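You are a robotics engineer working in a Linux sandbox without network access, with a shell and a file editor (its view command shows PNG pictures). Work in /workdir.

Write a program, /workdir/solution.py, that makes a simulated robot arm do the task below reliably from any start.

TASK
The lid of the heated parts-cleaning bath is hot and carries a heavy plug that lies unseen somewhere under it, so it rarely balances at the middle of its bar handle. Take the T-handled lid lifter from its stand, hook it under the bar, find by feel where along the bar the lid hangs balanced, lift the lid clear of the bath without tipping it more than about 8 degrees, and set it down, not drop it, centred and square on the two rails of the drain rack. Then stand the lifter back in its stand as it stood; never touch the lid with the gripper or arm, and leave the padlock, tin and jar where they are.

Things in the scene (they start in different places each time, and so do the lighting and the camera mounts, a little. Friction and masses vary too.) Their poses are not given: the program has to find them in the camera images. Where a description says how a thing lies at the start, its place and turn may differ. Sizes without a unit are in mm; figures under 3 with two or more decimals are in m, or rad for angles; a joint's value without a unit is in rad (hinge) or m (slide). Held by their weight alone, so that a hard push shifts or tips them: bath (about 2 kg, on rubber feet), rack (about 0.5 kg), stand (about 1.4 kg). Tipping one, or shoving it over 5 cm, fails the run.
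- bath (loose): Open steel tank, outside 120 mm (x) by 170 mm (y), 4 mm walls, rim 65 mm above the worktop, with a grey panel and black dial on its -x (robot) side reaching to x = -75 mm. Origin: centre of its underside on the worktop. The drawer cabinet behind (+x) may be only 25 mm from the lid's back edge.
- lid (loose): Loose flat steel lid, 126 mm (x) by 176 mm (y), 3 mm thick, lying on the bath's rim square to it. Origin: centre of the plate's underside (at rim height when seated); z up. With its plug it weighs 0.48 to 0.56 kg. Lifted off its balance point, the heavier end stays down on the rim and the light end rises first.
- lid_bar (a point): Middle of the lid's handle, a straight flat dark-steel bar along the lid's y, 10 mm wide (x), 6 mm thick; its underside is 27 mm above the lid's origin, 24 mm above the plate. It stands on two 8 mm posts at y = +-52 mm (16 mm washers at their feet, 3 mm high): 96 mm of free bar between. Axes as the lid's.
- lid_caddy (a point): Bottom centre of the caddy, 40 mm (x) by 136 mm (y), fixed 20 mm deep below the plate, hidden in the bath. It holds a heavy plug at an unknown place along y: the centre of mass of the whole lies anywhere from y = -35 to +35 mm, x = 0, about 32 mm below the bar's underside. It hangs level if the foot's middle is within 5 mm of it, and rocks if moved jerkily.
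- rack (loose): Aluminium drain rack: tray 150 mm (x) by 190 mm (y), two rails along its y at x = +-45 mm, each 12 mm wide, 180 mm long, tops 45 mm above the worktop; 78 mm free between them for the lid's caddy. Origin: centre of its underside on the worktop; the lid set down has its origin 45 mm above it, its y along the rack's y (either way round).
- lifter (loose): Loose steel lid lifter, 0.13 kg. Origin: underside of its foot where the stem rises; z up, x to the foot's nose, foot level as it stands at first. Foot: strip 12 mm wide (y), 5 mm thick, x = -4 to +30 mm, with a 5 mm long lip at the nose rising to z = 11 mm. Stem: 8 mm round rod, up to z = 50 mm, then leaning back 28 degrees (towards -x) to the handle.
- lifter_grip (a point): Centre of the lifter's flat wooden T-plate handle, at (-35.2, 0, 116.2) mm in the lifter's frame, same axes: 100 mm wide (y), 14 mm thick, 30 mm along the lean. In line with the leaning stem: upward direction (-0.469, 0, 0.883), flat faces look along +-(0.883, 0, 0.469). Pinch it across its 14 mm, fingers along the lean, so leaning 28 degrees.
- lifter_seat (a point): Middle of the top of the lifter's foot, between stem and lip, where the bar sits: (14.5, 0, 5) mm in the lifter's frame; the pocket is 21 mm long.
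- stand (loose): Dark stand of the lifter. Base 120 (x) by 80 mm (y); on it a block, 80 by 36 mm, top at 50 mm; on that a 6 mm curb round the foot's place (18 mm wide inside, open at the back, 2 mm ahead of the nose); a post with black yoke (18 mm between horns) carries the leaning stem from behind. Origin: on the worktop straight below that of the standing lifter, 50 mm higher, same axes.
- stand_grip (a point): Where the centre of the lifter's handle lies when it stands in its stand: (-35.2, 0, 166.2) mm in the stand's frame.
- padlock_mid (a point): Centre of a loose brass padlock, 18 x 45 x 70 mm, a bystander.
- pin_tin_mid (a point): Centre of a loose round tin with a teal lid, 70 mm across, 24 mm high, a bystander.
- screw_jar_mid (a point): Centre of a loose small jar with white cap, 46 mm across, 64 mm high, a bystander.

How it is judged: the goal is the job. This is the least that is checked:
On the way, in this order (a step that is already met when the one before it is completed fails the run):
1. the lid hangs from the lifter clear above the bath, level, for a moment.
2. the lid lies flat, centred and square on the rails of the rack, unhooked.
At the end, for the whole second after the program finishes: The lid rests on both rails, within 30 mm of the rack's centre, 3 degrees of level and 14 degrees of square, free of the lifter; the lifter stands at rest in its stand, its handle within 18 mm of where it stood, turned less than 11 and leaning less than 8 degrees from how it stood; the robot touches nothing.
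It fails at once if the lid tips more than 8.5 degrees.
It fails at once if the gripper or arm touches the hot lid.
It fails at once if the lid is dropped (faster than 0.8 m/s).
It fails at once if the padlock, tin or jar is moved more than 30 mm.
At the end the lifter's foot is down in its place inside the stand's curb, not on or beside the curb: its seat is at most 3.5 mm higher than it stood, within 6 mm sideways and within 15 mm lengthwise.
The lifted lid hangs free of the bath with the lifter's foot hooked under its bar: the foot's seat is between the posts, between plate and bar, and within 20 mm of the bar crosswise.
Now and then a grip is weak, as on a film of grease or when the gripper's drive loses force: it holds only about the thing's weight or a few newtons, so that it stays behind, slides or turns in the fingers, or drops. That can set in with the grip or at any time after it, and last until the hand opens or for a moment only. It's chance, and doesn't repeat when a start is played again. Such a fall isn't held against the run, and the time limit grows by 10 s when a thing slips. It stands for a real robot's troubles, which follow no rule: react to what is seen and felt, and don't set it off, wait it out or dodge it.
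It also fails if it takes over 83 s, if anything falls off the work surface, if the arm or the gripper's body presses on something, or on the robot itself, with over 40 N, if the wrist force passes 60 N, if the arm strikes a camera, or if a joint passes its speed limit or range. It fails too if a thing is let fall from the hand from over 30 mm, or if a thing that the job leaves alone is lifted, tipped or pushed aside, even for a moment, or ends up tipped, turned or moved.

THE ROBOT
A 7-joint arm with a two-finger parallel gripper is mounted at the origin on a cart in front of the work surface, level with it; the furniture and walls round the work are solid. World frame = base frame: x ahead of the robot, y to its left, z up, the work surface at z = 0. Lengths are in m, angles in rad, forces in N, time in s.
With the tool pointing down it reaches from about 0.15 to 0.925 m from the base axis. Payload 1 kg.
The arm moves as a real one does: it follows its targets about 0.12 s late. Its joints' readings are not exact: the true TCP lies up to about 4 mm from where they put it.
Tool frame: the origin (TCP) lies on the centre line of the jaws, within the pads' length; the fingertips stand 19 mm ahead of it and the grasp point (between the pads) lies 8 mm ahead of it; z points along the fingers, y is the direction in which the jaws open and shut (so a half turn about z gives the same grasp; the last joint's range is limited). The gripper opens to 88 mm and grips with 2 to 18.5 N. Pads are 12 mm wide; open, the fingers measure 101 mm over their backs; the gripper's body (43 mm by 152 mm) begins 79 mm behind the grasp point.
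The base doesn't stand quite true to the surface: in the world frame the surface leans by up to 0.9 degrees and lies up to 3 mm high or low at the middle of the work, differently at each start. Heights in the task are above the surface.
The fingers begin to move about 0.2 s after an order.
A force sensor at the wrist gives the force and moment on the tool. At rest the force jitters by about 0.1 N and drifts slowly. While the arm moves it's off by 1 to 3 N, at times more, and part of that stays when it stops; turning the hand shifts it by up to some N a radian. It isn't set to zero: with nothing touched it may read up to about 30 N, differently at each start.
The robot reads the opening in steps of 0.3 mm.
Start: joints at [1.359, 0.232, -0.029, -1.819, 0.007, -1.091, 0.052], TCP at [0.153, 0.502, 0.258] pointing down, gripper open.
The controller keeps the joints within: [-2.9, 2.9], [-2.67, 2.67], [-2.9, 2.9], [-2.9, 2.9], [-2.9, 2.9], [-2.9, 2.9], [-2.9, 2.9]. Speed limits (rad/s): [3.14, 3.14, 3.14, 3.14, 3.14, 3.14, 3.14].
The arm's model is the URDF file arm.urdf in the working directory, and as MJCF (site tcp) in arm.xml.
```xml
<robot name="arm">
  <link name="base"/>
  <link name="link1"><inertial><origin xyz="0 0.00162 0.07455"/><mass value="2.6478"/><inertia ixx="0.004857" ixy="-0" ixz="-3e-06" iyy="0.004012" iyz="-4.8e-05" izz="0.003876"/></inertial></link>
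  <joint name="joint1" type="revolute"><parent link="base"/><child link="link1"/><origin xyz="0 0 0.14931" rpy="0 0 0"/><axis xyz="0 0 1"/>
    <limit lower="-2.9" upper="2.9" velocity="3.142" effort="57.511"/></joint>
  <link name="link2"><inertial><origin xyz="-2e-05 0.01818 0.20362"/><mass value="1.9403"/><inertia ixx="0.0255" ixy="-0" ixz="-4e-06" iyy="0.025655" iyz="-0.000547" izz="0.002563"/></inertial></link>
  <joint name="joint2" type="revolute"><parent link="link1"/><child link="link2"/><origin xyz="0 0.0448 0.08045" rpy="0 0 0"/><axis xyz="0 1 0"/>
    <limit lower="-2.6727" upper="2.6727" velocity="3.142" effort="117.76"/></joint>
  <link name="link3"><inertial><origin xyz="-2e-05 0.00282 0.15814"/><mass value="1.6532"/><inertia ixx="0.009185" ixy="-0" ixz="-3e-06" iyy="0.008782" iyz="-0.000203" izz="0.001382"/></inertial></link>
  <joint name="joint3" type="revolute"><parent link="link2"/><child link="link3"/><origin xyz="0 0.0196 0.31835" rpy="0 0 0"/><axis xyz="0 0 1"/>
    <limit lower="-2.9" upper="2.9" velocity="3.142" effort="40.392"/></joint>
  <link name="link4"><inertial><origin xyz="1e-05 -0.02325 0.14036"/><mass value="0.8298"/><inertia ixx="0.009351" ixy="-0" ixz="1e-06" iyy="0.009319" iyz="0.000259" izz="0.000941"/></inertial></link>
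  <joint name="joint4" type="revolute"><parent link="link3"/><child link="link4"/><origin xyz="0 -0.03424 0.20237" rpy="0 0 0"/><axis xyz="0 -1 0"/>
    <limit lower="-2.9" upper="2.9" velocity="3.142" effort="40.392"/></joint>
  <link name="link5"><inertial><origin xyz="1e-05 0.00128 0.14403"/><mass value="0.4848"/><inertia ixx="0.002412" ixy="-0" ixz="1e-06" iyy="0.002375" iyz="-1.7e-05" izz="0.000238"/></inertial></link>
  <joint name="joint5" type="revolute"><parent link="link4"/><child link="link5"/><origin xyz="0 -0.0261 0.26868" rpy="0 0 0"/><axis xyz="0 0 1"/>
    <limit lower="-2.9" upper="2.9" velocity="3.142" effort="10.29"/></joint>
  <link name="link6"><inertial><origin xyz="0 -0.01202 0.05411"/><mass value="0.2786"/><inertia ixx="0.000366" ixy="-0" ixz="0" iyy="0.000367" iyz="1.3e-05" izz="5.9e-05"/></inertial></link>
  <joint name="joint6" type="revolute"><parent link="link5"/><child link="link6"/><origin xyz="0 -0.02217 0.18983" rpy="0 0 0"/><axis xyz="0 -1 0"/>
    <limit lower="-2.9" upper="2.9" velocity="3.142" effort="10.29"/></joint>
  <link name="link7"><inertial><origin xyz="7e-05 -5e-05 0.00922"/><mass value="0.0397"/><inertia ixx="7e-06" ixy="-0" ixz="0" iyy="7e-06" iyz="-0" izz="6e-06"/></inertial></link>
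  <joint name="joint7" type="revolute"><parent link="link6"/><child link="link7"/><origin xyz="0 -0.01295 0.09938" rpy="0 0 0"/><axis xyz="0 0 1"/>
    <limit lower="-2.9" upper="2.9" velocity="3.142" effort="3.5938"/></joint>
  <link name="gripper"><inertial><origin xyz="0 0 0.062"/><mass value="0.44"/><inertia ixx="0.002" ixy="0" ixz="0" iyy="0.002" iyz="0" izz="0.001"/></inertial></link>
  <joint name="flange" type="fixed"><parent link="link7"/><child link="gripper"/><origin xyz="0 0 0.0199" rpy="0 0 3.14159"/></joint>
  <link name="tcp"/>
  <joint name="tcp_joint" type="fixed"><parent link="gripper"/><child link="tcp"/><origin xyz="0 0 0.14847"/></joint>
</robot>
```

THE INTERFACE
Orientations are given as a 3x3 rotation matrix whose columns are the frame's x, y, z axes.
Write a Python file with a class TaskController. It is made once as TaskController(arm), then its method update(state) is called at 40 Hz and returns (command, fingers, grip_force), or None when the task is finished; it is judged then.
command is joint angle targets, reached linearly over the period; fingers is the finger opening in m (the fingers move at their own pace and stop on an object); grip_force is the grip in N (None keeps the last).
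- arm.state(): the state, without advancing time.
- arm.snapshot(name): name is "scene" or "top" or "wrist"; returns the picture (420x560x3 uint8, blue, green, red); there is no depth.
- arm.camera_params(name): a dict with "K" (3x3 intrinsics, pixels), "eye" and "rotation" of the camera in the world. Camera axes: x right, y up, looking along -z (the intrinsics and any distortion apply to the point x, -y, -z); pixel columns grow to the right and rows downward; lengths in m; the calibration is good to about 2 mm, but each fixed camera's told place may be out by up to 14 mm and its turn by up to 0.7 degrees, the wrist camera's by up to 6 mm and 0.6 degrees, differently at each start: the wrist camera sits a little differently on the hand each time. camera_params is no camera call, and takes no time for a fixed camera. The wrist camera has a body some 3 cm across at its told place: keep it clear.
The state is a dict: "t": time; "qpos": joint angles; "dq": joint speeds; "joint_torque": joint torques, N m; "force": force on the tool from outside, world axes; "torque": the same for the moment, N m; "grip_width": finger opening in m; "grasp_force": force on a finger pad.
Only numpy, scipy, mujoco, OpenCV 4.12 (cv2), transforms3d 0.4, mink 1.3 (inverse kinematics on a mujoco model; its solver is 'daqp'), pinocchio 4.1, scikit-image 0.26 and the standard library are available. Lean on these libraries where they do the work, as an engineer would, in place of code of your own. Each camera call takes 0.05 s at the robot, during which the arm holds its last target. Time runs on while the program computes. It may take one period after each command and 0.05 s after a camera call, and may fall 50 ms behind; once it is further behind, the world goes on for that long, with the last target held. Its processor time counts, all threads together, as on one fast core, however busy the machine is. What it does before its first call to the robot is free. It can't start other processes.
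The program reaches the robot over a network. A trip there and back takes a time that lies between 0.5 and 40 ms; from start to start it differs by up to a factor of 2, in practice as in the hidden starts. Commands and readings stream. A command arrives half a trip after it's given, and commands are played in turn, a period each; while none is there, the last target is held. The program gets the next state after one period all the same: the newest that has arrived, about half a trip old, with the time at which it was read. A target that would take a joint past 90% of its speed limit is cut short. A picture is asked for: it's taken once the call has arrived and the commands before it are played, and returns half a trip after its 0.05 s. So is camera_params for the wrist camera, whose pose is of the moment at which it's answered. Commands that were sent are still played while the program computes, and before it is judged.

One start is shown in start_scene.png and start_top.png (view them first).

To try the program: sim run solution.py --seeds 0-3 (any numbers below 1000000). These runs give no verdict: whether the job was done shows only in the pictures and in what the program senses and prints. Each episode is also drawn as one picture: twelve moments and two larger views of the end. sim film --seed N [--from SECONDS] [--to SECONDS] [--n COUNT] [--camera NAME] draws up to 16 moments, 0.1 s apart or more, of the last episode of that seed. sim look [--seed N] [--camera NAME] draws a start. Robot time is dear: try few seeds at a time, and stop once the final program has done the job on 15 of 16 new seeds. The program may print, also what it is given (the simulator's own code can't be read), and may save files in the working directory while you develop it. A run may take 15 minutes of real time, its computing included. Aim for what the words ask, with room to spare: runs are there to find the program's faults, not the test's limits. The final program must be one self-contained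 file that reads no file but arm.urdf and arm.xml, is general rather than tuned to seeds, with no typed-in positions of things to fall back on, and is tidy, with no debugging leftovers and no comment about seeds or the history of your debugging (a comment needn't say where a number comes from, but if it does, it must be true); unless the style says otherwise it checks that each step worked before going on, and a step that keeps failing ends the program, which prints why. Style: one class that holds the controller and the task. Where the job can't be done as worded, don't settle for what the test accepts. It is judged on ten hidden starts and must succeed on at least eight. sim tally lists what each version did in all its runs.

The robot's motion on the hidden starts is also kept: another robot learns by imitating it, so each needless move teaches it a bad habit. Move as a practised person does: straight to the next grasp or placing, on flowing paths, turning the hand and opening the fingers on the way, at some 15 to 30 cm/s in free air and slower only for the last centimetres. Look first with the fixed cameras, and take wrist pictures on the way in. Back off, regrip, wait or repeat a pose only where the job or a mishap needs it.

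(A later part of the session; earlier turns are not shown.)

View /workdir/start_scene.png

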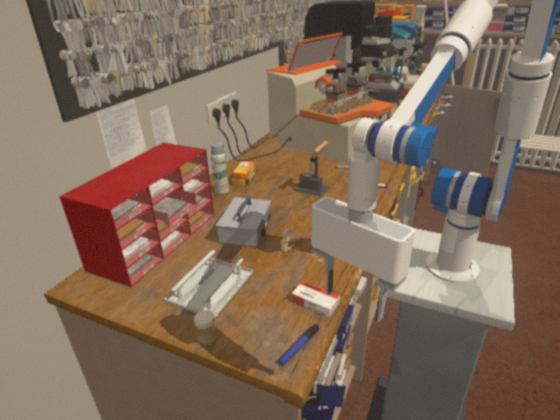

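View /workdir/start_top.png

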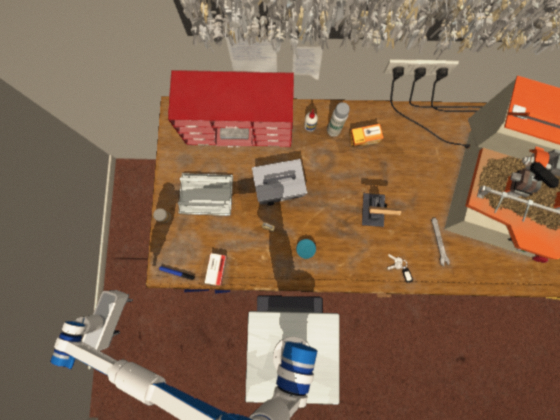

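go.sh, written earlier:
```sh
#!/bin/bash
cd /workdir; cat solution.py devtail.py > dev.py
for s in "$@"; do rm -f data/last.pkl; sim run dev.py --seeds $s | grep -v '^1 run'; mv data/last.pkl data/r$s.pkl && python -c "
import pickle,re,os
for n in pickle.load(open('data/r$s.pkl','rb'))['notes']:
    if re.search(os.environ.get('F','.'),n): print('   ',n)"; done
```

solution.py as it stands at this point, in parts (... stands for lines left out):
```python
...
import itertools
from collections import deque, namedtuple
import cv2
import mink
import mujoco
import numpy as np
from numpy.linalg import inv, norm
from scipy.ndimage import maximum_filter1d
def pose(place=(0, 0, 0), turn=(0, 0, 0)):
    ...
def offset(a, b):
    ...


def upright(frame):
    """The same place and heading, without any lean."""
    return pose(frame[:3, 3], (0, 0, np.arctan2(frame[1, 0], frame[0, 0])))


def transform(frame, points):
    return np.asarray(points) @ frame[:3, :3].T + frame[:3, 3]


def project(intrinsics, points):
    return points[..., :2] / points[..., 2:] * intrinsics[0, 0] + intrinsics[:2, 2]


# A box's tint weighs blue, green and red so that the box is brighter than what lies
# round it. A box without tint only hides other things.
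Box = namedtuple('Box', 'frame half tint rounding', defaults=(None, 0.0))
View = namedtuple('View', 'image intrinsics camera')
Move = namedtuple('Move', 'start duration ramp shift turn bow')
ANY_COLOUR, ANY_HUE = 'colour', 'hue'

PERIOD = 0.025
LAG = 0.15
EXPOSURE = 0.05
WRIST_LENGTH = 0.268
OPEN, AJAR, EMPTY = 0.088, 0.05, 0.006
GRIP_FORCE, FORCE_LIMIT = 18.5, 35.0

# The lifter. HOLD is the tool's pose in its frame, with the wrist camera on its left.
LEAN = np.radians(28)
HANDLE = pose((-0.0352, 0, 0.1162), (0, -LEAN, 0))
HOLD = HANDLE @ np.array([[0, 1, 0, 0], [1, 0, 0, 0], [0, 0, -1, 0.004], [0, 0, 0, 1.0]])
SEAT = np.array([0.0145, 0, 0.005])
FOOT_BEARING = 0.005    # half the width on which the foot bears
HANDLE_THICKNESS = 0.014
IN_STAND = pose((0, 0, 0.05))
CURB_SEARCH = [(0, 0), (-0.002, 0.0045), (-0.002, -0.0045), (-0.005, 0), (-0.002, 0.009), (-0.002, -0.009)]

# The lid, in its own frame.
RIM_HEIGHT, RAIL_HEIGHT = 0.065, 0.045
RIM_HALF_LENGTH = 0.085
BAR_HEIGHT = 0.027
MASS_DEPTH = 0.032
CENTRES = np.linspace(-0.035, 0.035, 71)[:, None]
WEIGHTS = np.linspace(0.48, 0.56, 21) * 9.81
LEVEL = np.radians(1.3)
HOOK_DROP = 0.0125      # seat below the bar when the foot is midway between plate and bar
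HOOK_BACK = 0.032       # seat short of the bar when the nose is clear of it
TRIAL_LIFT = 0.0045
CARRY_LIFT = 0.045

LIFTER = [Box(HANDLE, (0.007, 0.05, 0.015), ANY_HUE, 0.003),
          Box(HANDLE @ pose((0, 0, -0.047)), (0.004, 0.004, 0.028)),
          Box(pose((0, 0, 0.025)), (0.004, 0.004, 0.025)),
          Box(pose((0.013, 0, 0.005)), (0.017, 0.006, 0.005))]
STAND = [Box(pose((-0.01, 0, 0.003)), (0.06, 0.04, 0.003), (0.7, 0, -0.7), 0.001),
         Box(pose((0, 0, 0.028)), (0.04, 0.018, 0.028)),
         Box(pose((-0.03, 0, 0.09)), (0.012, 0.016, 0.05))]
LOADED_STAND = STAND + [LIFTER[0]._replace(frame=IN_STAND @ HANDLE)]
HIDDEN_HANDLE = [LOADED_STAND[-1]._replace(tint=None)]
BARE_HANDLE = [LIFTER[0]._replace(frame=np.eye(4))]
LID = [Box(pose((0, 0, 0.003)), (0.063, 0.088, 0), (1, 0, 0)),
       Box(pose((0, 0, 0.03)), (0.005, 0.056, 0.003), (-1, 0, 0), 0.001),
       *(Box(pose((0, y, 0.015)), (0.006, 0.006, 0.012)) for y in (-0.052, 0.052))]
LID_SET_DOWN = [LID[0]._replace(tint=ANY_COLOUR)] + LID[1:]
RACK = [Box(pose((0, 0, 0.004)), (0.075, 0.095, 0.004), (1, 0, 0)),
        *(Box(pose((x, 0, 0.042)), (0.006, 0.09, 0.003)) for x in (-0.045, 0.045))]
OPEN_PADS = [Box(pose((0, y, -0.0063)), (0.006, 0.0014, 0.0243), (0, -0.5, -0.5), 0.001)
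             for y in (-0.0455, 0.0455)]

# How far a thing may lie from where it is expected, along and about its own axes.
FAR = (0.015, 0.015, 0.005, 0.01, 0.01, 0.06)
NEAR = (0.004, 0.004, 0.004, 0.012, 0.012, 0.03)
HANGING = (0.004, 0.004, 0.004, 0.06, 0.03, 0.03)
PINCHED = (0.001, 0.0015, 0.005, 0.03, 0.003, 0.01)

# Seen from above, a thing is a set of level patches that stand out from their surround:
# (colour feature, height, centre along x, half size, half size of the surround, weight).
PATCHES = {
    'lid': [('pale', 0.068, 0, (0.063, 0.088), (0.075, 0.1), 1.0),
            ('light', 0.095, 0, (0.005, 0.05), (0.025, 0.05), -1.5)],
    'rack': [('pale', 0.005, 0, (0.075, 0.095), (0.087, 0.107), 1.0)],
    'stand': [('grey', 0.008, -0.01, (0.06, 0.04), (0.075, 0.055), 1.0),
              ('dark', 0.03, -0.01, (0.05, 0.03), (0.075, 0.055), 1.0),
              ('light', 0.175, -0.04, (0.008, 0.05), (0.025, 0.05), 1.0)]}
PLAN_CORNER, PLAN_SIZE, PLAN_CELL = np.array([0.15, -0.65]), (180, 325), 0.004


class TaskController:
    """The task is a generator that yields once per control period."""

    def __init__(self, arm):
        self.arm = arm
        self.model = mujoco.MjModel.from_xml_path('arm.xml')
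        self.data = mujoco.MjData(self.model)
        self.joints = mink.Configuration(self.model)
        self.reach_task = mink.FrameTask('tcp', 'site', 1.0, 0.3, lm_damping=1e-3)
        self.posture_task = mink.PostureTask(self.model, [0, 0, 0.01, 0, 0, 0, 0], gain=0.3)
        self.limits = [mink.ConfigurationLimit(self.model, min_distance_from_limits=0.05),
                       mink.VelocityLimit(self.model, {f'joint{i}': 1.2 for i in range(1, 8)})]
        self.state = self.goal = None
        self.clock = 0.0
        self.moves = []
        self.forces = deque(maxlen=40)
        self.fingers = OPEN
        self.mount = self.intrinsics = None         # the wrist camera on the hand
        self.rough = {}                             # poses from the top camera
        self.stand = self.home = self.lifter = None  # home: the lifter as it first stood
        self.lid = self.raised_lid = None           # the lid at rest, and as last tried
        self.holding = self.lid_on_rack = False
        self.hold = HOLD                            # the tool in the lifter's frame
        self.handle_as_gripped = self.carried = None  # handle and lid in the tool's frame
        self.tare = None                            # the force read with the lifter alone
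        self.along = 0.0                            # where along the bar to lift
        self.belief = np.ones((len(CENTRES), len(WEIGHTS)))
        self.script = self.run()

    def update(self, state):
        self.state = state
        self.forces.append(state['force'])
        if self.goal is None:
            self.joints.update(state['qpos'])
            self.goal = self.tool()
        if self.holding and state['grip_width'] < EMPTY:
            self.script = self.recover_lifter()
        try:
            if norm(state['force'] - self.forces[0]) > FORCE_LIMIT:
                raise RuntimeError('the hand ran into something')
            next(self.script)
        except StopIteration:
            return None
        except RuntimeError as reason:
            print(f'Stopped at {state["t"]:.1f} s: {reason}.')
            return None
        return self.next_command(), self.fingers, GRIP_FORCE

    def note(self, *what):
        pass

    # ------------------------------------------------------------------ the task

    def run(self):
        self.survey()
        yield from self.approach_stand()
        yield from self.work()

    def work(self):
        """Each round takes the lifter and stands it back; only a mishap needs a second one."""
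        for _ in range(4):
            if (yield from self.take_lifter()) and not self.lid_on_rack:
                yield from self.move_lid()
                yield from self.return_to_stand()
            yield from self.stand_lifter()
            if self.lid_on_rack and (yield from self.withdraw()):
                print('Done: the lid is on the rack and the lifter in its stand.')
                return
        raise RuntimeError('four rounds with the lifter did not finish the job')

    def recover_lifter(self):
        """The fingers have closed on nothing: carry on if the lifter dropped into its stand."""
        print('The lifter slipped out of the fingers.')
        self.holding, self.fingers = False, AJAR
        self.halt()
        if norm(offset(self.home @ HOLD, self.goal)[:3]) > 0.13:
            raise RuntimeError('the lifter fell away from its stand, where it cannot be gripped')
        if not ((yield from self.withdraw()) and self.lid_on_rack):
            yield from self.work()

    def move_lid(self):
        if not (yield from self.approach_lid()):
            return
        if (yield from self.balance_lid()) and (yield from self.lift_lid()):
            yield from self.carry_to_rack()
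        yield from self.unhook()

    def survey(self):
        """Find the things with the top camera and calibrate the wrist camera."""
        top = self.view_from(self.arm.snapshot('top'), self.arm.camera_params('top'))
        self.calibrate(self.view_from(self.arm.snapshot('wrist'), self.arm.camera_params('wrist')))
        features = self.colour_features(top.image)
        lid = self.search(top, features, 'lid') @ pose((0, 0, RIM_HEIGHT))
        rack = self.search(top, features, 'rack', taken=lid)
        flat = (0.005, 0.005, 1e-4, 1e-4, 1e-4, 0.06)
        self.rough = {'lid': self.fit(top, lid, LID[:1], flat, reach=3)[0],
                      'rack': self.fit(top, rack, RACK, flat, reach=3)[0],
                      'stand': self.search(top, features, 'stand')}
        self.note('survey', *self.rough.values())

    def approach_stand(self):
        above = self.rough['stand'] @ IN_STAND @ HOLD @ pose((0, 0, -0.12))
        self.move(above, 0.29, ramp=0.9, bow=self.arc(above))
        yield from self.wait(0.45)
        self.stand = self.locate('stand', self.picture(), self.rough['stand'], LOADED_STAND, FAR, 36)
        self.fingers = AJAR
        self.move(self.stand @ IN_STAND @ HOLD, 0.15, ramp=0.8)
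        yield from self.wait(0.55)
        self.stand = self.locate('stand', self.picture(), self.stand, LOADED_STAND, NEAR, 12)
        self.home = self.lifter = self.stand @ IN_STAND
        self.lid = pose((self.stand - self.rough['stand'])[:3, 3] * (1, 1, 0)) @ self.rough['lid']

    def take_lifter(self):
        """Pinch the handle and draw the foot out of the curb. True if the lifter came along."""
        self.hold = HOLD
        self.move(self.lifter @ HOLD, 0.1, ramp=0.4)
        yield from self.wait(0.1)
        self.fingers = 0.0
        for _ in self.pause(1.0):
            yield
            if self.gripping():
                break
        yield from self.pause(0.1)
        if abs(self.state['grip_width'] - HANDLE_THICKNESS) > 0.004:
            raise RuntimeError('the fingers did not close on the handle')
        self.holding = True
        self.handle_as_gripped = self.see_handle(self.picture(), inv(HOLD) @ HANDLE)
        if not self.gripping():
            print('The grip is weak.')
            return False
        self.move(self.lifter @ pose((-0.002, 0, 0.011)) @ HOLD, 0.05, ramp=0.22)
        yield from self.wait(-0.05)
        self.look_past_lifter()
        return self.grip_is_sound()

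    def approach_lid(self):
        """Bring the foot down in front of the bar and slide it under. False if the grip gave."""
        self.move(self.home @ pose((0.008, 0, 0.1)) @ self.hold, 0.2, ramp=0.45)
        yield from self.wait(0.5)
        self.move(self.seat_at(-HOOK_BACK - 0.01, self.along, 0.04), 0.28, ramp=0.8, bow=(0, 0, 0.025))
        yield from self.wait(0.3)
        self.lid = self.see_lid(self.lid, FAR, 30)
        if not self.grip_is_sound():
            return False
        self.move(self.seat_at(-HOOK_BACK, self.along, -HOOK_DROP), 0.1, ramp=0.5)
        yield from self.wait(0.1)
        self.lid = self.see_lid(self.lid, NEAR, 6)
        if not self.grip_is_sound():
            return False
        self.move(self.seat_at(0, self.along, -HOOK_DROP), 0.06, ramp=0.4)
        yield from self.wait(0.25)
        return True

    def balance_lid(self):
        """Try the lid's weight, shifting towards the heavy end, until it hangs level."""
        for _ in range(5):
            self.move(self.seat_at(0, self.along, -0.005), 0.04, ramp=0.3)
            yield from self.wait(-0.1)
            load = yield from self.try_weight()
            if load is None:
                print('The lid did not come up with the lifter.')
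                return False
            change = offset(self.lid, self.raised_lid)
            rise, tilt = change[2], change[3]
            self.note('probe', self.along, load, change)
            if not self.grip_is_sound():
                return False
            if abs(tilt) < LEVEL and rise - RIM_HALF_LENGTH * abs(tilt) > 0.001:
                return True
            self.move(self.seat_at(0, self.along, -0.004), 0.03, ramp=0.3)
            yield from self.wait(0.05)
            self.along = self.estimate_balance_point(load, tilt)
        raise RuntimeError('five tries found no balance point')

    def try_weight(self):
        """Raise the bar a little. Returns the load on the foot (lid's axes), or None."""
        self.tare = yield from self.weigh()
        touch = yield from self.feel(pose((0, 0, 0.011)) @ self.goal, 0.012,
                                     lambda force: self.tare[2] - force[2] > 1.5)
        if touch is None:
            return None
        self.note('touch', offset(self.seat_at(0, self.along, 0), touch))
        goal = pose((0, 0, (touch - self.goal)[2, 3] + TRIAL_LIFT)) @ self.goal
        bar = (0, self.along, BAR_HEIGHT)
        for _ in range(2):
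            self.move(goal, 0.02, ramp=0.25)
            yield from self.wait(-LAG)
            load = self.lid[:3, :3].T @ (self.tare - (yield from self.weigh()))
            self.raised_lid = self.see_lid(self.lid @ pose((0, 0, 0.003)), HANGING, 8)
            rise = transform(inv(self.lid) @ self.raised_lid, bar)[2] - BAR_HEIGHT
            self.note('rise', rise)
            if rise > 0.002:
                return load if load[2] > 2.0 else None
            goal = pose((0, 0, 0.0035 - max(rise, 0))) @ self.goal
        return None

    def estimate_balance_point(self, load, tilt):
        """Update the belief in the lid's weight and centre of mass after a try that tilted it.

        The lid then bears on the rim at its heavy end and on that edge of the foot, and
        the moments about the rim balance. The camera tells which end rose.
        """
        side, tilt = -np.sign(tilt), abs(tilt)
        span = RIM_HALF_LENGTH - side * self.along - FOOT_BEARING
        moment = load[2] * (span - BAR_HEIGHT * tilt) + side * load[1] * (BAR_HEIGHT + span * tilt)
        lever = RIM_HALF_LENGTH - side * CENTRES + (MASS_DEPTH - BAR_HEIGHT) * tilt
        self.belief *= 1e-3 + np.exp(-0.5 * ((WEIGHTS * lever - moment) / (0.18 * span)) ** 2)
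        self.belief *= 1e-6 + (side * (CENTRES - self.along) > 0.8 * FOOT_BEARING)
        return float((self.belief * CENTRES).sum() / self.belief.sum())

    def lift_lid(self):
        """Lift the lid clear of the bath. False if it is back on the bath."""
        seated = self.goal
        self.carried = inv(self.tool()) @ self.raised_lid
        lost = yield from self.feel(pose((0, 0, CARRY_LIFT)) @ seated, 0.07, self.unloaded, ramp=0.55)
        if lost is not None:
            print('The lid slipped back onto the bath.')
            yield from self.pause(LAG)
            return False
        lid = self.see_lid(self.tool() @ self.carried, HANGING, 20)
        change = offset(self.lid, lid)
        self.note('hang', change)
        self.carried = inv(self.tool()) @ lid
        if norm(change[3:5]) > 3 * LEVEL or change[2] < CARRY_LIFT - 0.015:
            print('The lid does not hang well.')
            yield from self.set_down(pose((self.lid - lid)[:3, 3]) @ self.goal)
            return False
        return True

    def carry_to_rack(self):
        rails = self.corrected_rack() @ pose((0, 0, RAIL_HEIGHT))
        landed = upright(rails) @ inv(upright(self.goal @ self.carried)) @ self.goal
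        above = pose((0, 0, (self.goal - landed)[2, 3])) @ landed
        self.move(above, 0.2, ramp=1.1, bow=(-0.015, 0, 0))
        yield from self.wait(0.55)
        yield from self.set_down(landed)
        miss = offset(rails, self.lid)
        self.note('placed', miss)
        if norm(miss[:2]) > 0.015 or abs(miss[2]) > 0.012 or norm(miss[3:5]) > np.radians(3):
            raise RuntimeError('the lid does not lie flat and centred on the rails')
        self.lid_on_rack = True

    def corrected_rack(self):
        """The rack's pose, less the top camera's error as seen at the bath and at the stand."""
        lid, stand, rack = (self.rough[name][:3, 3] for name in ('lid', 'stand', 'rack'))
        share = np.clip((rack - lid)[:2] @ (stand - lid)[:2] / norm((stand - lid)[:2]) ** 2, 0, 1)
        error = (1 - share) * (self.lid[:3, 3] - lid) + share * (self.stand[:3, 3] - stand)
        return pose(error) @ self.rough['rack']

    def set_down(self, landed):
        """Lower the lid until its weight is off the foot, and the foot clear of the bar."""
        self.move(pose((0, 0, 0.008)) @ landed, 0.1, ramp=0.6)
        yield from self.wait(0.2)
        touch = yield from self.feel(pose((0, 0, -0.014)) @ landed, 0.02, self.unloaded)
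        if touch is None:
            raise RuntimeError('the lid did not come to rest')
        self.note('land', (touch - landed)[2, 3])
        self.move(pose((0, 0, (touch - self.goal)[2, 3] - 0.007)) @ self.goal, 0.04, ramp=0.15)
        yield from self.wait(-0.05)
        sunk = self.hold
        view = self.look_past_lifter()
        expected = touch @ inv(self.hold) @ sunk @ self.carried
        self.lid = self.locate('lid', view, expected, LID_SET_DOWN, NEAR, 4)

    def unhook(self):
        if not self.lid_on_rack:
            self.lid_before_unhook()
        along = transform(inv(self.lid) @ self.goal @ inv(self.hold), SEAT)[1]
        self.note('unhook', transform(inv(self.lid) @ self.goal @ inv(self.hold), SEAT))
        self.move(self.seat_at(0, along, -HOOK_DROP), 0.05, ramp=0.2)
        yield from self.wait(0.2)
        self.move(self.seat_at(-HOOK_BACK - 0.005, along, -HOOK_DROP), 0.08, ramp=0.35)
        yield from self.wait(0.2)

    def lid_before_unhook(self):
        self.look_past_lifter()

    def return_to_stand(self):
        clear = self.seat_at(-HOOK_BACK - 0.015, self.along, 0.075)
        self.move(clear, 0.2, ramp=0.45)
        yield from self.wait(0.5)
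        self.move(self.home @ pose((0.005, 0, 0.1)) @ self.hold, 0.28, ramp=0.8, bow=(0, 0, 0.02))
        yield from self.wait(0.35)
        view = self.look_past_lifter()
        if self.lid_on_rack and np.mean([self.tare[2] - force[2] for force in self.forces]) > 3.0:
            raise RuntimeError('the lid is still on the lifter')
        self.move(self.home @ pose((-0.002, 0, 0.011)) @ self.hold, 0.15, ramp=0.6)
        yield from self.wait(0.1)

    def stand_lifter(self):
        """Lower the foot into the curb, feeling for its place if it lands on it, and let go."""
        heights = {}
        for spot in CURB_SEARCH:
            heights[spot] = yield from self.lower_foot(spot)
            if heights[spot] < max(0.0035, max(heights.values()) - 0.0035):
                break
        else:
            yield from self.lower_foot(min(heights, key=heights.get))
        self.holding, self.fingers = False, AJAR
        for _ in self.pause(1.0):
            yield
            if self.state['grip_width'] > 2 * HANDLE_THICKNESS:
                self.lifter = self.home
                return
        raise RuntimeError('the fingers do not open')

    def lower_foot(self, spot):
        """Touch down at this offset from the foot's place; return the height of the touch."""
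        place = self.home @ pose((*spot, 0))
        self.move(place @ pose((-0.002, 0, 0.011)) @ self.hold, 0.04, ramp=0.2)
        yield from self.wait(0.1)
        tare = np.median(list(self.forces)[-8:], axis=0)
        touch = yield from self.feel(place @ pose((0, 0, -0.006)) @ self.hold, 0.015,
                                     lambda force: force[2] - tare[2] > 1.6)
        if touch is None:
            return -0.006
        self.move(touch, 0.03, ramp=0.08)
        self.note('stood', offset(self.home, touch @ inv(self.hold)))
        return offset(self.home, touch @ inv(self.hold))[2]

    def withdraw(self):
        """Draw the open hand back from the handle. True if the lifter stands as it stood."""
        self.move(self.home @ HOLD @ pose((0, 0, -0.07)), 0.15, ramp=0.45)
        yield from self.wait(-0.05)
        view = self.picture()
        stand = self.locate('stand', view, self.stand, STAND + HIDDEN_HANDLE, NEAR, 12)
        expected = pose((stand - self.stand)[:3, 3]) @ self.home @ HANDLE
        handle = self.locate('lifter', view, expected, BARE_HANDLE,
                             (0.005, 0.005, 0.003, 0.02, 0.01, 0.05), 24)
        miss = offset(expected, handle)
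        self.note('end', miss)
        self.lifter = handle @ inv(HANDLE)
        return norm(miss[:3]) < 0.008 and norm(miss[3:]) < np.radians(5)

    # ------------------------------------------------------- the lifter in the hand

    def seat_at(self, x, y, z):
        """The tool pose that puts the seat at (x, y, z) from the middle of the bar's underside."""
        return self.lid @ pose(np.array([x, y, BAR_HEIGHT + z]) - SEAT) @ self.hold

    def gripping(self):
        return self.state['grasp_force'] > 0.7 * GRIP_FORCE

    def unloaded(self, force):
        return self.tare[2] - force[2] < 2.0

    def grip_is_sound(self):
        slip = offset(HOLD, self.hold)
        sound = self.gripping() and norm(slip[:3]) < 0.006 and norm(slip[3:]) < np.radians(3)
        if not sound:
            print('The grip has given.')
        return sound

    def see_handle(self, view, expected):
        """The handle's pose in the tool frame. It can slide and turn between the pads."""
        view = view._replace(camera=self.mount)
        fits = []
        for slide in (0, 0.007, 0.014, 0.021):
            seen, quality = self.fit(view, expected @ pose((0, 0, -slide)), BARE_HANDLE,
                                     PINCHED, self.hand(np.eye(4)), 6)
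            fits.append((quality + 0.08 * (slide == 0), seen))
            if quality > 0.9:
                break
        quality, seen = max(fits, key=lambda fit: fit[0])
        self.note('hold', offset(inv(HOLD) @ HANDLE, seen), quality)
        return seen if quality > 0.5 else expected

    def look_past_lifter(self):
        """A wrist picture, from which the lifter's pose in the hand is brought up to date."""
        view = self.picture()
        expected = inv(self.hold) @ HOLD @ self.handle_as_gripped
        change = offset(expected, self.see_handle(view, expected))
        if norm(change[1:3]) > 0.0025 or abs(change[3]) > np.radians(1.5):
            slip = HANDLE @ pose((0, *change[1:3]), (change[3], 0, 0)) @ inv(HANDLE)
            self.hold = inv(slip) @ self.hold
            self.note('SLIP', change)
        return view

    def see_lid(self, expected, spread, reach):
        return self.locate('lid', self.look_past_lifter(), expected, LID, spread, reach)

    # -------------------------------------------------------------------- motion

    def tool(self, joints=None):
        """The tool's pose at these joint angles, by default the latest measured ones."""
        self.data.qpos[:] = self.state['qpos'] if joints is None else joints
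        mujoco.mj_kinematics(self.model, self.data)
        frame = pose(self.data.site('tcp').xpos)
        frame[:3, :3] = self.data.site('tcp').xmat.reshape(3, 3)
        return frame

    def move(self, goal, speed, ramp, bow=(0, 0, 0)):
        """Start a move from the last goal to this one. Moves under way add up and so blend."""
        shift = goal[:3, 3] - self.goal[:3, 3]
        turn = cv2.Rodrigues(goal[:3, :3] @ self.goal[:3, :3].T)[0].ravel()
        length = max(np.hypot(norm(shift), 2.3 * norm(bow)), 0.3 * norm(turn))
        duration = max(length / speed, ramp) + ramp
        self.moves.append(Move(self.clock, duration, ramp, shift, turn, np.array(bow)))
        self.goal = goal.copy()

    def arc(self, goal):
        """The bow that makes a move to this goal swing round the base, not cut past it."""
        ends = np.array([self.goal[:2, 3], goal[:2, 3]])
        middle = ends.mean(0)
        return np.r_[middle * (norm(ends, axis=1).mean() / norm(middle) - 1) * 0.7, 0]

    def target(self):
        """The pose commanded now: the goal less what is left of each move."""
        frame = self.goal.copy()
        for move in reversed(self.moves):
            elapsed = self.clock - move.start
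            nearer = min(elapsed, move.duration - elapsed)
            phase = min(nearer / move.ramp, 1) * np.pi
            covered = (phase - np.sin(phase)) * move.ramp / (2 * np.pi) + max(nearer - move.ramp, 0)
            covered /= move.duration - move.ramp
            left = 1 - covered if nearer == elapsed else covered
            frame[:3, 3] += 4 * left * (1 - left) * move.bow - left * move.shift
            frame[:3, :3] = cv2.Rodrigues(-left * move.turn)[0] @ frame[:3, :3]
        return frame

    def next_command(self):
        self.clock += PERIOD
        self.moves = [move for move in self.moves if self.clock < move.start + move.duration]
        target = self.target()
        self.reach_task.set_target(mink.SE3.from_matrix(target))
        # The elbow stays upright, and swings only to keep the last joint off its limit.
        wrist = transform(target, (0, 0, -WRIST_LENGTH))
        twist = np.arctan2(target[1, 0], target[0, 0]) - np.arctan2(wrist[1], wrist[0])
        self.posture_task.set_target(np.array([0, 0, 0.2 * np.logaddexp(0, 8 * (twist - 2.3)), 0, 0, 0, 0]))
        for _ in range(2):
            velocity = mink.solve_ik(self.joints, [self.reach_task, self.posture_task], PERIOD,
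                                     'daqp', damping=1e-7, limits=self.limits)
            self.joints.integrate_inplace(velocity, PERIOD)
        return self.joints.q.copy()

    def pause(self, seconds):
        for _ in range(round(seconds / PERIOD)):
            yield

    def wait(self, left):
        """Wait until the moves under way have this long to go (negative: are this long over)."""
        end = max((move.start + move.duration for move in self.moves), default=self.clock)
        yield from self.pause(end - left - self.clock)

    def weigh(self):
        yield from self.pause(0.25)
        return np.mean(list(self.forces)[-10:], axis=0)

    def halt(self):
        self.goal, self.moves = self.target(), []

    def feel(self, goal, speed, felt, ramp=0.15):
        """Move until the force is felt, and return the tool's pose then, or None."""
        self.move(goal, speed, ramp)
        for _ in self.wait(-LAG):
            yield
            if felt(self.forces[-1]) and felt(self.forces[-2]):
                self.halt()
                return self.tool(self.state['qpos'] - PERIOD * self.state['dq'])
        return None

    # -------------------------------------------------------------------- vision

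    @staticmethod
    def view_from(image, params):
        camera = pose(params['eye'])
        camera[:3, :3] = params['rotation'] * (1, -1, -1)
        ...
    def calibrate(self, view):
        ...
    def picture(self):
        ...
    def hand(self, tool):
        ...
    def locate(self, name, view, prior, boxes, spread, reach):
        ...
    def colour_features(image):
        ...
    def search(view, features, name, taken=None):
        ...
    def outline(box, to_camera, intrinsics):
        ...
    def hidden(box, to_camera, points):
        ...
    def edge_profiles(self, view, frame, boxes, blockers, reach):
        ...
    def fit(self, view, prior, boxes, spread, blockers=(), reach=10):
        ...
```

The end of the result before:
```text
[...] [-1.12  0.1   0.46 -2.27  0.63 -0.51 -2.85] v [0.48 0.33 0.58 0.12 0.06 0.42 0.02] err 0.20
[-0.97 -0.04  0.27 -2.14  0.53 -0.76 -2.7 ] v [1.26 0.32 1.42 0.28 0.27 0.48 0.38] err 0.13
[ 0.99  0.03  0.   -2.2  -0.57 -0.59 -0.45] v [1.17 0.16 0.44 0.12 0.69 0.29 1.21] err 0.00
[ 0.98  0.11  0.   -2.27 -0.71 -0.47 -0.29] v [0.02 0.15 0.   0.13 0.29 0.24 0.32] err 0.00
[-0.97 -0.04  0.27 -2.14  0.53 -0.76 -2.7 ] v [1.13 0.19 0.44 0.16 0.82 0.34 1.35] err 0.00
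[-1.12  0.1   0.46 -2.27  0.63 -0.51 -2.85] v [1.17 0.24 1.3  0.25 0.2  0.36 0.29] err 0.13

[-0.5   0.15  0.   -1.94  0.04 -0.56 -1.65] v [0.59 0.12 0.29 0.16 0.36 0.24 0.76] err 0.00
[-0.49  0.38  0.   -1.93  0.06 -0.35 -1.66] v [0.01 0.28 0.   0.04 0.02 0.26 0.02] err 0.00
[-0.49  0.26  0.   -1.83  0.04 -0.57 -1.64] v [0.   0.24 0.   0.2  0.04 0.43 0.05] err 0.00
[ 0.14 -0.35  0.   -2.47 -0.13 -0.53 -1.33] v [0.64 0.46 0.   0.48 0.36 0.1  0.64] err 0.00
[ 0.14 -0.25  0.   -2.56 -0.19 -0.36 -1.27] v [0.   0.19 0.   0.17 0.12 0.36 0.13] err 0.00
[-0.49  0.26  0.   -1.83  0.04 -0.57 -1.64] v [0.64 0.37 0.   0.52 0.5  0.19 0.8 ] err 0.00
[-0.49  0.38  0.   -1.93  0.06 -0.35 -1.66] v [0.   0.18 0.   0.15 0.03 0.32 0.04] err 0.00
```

```bash
cd /workdir; python - <<'E'
s=open('solution.py').read()
def rep(a,b):
    global s
    assert s.count(a)==1,(s.count(a),a)
    s=s.replace(a,b)
def between(a,b,new):
    global s
    i=s.index(a);j=s.index(b,i);s=s[:i]+new+s[j:]
between("    def move_lid(self):","    def survey(self):",'''    def move_lid(self):
        if not (yield from self.approach_lid()):
            return
        if (yield from self.balance_lid()) and (yield from self.lift_lid()):
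            yield from self.carry_to_rack()
        yield from self.unhook()

''')
rep("self.move(self.seat_at(0, self.along, -HOOK_DROP), 0.06","self.move(self.seat_at(HOOK_DEPTH, self.along, -HOOK_DROP), 0.06")
between("    def balance_lid(self):","    def estimate_balance_point",'''    def balance_lid(self):
        """Try the lid's weight, shifting towards the heavy end, until it hangs level."""
        for _ in range(6):
            self.move(self.seat_at(HOOK_DEPTH, self.along, -0.005), 0.04, ramp=0.3)
            yield from self.wait(-0.1)
            load = yield from self.try_weight()
            if load is None:
                print('The lid did not come up with the lifter.')
                return False
            ahead, aside, rise, tilt, pitch, turn = offset(self.lid, self.raised_lid)
            self.note('probe', self.along, load, offset(self.lid, self.raised_lid))
            if not self.grip_is_sound():
                return False
            on_lip = abs(pitch) > 2 * LEVEL
            if abs(tilt) < LEVEL and rise - RIM_HALF_LENGTH * abs(tilt) > 0.001 and not on_lip:
                return True
            self.move(pose((0, 0, -rise - (0.008 if on_lip else 0.005))) @ self.goal, 0.03, ramp=0.3)
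            yield from self.wait(0.05)
            # The lid creeps a little with each try, and settles under where its bar was.
            self.lid = self.lid @ pose((ahead + BAR_HEIGHT * pitch, aside - BAR_HEIGHT * tilt, 0),
                                       (0, 0, turn))
            if not on_lip:
                self.along = self.estimate_balance_point(load, tilt)
        raise RuntimeError('six tries found no balance point')

    def try_weight(self):
        """Raise the bar a little. Returns the load on the foot (lid's axes), or None."""
        tare = yield from self.weigh()
        self.move(pose((0, 0, 0.011)) @ self.goal, 0.012, ramp=0.15)
        touch = yield from self.feel(lambda: tare[2] - self.state['force'][2] > 1.5)
        if touch is None:
            self.look_past_lifter()
            return None
        self.note('touch', offset(self.seat_at(HOOK_DEPTH, self.along, 0), touch))
        goal = at_height(self.goal, touch[2, 3] + TRIAL_LIFT)
        bar = (0, self.along, BAR_HEIGHT)
        for _ in range(2):
            self.move(goal, 0.02, ramp=0.25)
            yield from self.wait(-LAG)
            load = self.lid[:3, :3].T @ (tare - (yield from self.weigh()))
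            self.raised_lid = self.see_lid(self.lid @ pose((0, 0, 0.003)), HANGING, 8)
            rise = transform(inv(self.lid) @ self.raised_lid, bar)[2] - BAR_HEIGHT
            self.note('rise', rise)
            if rise > 0.002:
                return load if load[2] > 2.0 else None
            goal = pose((0, 0, 0.0035 - max(rise, 0))) @ self.goal
        return None

''')
between("    def lift_lid(self):","    def corrected_rack",'''    def lift_lid(self):
        """Lift the lid clear of the bath. False if it is back on the bath."""
        self.carried = inv(self.tool()) @ self.raised_lid
        self.move(pose((0, 0, CARRY_LIFT)) @ self.goal, 0.07, ramp=0.55)
        if (yield from self.feel(self.unloading())) is not None:
            print('The lid slipped back onto the bath.')
            yield from self.pause(LAG)
            self.look_past_lifter()
            return False
        lid = self.see_lid(self.tool() @ self.carried, HANGING, 20)
        change = offset(self.lid, lid)
        self.note('hang', change)
        self.carried = inv(self.tool()) @ lid
        if norm(change[3:5]) > 3 * LEVEL or change[2] < CARRY_LIFT - 0.012:
            print('The lid does not hang well.')
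            yield from self.set_down(pose((self.lid - lid)[:3, 3]) @ self.goal)
            return False
        return True

    def carry_to_rack(self):
        rails = self.corrected_rack() @ pose((0, 0, RAIL_HEIGHT))
        landed = upright(rails) @ inv(upright(self.goal @ self.carried)) @ self.goal
        self.move(at_height(landed, self.goal[2, 3]), 0.2, ramp=1.1, bow=(-0.015, 0, 0))
        yield from self.wait(0.55)
        yield from self.set_down(landed)
        miss = offset(rails, self.lid)
        self.note('placed', miss)
        if norm(miss[:2]) > 0.015 or abs(miss[2]) > 0.012:
            raise RuntimeError('the lid does not lie centred on the rails')
        self.lid_on_rack = True

''')
between("    def set_down(self, landed):","    def stand_lifter",'''    def set_down(self, landed):
        """Lower the lid until its weight is off the foot, and see where it lies."""
        unloaded = self.unloading()
        self.move(pose((0, 0, 0.008)) @ landed, 0.1, ramp=0.6)
        touch = yield from self.feel(unloaded, left=0.2)
        if touch is None:
            self.move(pose((0, 0, -0.014)) @ landed, 0.02, ramp=0.15)
            touch = yield from self.feel(unloaded)
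        if touch is None:
            raise RuntimeError('the lid did not come to rest')
        self.note('land', (touch - landed)[2, 3])
        self.move(at_height(self.goal, touch[2, 3] - 0.008), 0.04, ramp=0.15)
        yield from self.wait(-0.05)
        on_foot = self.hold @ self.carried
        view = self.look_past_lifter()
        flat = upright(touch @ inv(self.hold) @ on_foot) @ inv(upright(self.lid)) @ self.lid
        self.lid = self.locate('lid', view, flat, LID_SET_DOWN, LYING, 4)

    def unhook(self):
        """Lower the foot's lip below the bar and draw it out."""
        seat = transform(inv(self.lid) @ self.goal @ inv(self.hold), SEAT)
        self.note('unhook', seat)
        self.move(self.seat_at(*seat[:2], -HOOK_DROP), 0.05, ramp=0.2)
        yield from self.wait(0.15)
        self.move(self.seat_at(-HOOK_BACK - 0.005, seat[1], -HOOK_DROP), 0.08, ramp=0.35)
        yield from self.wait(0.2)

    def return_to_stand(self):
        unhooked = self.moment()
        self.move(self.seat_at(-HOOK_BACK - 0.015, self.along, 0.075), 0.2, ramp=0.45)
        if (yield from self.feel(lambda: self.moment() - unhooked > 0.35, left=0.5)) is not None:
            raise RuntimeError('the foot is still caught on the lid')
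        self.move(self.home @ pose((0.005, 0, 0.1)) @ self.hold, 0.28, ramp=0.8, bow=(0, 0, 0.02))
        yield from self.wait(0.35)
        self.look_past_lifter()
        self.move(self.home @ OVER_CURB @ self.hold, 0.15, ramp=0.6)
        yield from self.wait(0.35)

''')
between("    def lower_foot(self, spot):","    def withdraw",'''    def lower_foot(self, spot):
        """Touch down at this offset from the foot's place; return the height of the touch."""
        place = self.home @ pose((*spot, 0))
        self.move(place @ OVER_CURB @ self.hold, 0.04, ramp=0.2)
        yield from self.wait(0.05)
        self.move(place @ pose((0.0005, 0, -0.006)) @ self.hold, 0.015, ramp=0.15)
        yield from self.pause(0.15)
        tare = np.median(list(self.forces)[-8:], axis=0)
        touch = yield from self.feel(lambda: self.state['force'][2] - tare[2] > 1.6)
        if touch is None:
            return -0.006
        self.move(at_height(self.goal, touch[2, 3]), 0.03, ramp=0.08)
        self.note('stood', offset(self.home, touch @ inv(self.hold)))
        return offset(self.home, touch @ inv(self.hold))[2]

''')
rep("self.lifter @ pose((-0.002, 0, 0.011)) @ HOLD","self.lifter @ OVER_CURB @ HOLD")
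rep("norm(miss[:3]) < 0.008","norm(miss[:3]) < 0.006")
between("    def unloaded(self, force):","    def grip_is_sound",'''    def moment(self):
        """The moment about the lifter's y. It shows the lid's weight even while the arm moves."""
        return self.state['torque'] @ self.tool()[:3, 0]

    def unloading(self):
        """A test for whether the lid's weight has come off the foot since now."""
        loaded = self.moment()
        return lambda: loaded - self.moment() > 0.35

''')
between("    def feel(self, goal","    # -------------------------------------------------------------------- vision",'''    def feel(self, felt, left=-LAG):
        """Like `wait`, but stop on feeling something; return the tool's pose then, or None."""
        first = None
        for _ in self.wait(left):
            yield
            if not felt():
                first = None
            elif first is None:
                first = self.tool()
            else:
                self.halt()
                return first
        return None

''')
rep("def transform(frame",'''def at_height(frame, height):
    return pose((0, 0, height - frame[2, 3])) @ frame


def transform(frame''')
rep("CURB_SEARCH =","OVER_CURB = pose((-0.0015, 0, 0.011))\nCURB_SEARCH =")
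rep("TRIAL_LIFT = ","HOOK_DEPTH = 0.0025     # seat past the bar, which keeps the bar well off the lip\nTRIAL_LIFT = ")
rep("CARRY_LIFT = 0.045","CARRY_LIFT = 0.048")
rep("HANGING = (","LYING = (0.003, 0.003, 0.002, 0.002, 0.002, 0.02)\nHANGING = (")
rep("0.005, 0.03, 0.003, 0.01)","0.005, 0.02, 0.003, 0.01)")
rep("abs(change[3]) > np.radians(1.5)","abs(change[3]) > np.radians(2)")
rep("        self.tare = None                            # the force read with the lifter alone\n","")
open('solution.py','w').write(s)
E
F='touch|probe|hang|land|placed|stood|end|SLIP|Trace|unhook' ./go.sh 12 13 14 15 16 | grep -v drawn
```

```text
seed 12: ran (38.92 s, 0.28 s of it while the program computed)
  peaks (forces smoothed over 0.04 s; joint_speed as a share of its limit): {'wrist_N': 9.61, 'joint_speed': 0.36}
  printed:
    The grip has given.
    Done: the lid is on the rack and the lifter in its stand.
    6.9 SLIP [0.0 0.5 -10.2 0.3 0.0 -0.2]
    8.7 stood [1.8 -0.4 -4.3 -0.0 -0.1 -0.0]
    16.0 touch [-0.1 0.1 -0.4 0.0 -0.0 0.0]
    16.9 probe 0 [-0.01 0.04 4.07] [0.8 1.2 3.4 2.6 -0.4 -0.7]
    19.4 touch [-0.6 -0.2 -0.4 0.1 -0.0 0.0]
    20.3 probe -0.02228 [-0.01 -0.07 4.89] [1.5 0.7 2.6 -2.3 0.7 -0.8]
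    22.5 touch [-0.1 0.0 -0.4 0.1 -0.0 0.0]
    23.5 SLIP [-0.5 -1.0 -4.9 0.1 0.0 -0.2]
    23.5 probe -0.01645 [0.03 -0.26 4.96] [1.0 0.9 3.3 -0.0 0.8 -0.2]
    24.9 hang [1.1 0.3 51.2 -0.0 0.9 -0.1]
    29.5 land -0.004652
    29.9 placed [0.8 -0.3 -4.0 -0.6 -0.2 0.1]
    29.9 unhook [2.88 -17.72 15.34]
    34.0 SLIP [-0.0 0.8 4.9 -0.4 0.1 -0.1]
    36.2 stood [-0.1 -0.1 -0.2 -0.0 -0.0 -0.0]
    37.6 end [-0.7 -0.4 0.9 0.1 0.0 -0.1]
seed 13: ran (31.65 s, 0.28 s of it while the program computed)
  peaks (forces smoothed over 0.04 s; joint_speed as a share of its limit): {'wrist_N': 9.79, 'joint_speed': 0.44}
  printed:
    The grip has given.
    Done: the lid is on the rack and the lifter in its stand.
    6.7 SLIP [0.0 -0.3 -10.0 0.2 -0.0 0.1]
    8.4 stood [2.1 -0.4 -3.9 -0.1 -0.2 0.0]
    15.9 touch [-0.2 -0.4 0.4 0.0 -0.0 0.0]
    16.9 probe 0 [-0.22 0.01 5.12] [0.1 -0.7 3.1 -1.0 0.6 -0.1]
    18.4 hang [-0.6 -0.7 50.8 -1.0 0.6 -0.1]
    22.3 land -0.0005392
    22.7 placed [1.2 1.1 0.7 -0.0 0.8 0.3]
    22.7 unhook [0.91 -0.48 18.66]
    28.9 stood [-0.1 -0.0 -0.1 -0.0 -0.0 0.0]
    30.3 end [-0.0 0.0 1.1 -0.0 -0.1 -0.2]
seed 14: ran (32.38 s, 0.27 s of it while the program computed)
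  peaks (forces smoothed over 0.04 s; joint_speed as a share of its limit): {'wrist_N': 9.9, 'joint_speed': 0.37}
  printed:
    Done: the lid is on the rack and the lifter in its stand.
    13.3 touch [-0.2 0.1 -1.3 0.1 -0.0 0.0]
    14.3 probe 0 [-0.07 -0.13 4.69] [0.9 -1.8 3.7 -3.0 -0.2 0.7]
    16.6 touch [0.3 0.3 -1.2 0.0 0.0 -0.0]
    17.5 probe 0.01368 [-0.05 -0.25 5.48] [1.2 -1.0 4.1 -1.2 0.9 0.6]
    19.0 hang [1.6 -1.5 51.0 -1.2 1.1 0.6]
    22.7 land -0.002912
    23.1 placed [0.6 0.6 -0.3 -0.4 0.4 0.3]
    23.1 unhook [-0.06 14.19 18.84]
    29.6 stood [0.1 -0.4 -0.7 -0.0 -0.0 -0.0]
    31.0 end [-1.0 -0.5 0.6 -0.1 0.5 -0.2]
seed 15: ran (15.97 s, 0.28 s of it while the program computed)
  peaks (forces smoothed over 0.04 s; joint_speed as a share of its limit): {'wrist_N': 5.89, 'joint_speed': 0.38}
  printed:
    The lid did not come up with the lifter.
    Stopped at 14.6 s: the foot is still caught on the lid.
    10.5 SLIP [-0.3 3.4 -2.4 -0.4 -0.1 0.1]
    12.5 touch [-1.1 -3.3 4.0 0.2 -0.1 0.0]
    13.4 unhook [2.48 -0.01 26.39]
seed 16: ran (31.55 s, 0.31 s of it while the program computed)
  peaks (forces smoothed over 0.04 s; joint_speed as a share of its limit): {'wrist_N': 11.54, 'joint_speed': 0.49}
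  printed:
    Done: the lid is on the rack and the lifter in its stand.
    9.5 SLIP [-0.2 -0.1 -2.5 -0.2 0.1 -0.2]
    12.6 touch [-0.1 -1.3 2.1 0.0 -0.0 0.0]
    13.6 probe 0 [0.03 -0.08 4.09] [0.6 -1.7 3.1 -3.1 -0.3 0.5]
    15.8 touch [-0.5 -1.1 1.9 0.1 -0.1 0.0]
    16.8 probe 0.02254 [-0.07 -0.12 5.02] [0.9 1.1 3.1 -0.2 0.4 0.6]
    18.2 hang [0.7 0.4 51.2 -0.2 0.7 0.6]
    22.1 land -0.003468
    22.6 placed [0.2 0.1 -3.1 -0.8 0.4 0.1]
    22.6 unhook [1.23 21.34 17.46]
    28.8 stood [0.3 -0.6 -0.4 -0.0 -0.1 -0.0]
    30.2 end [-1.3 -0.6 1.2 -0.1 0.1 -0.2]
```

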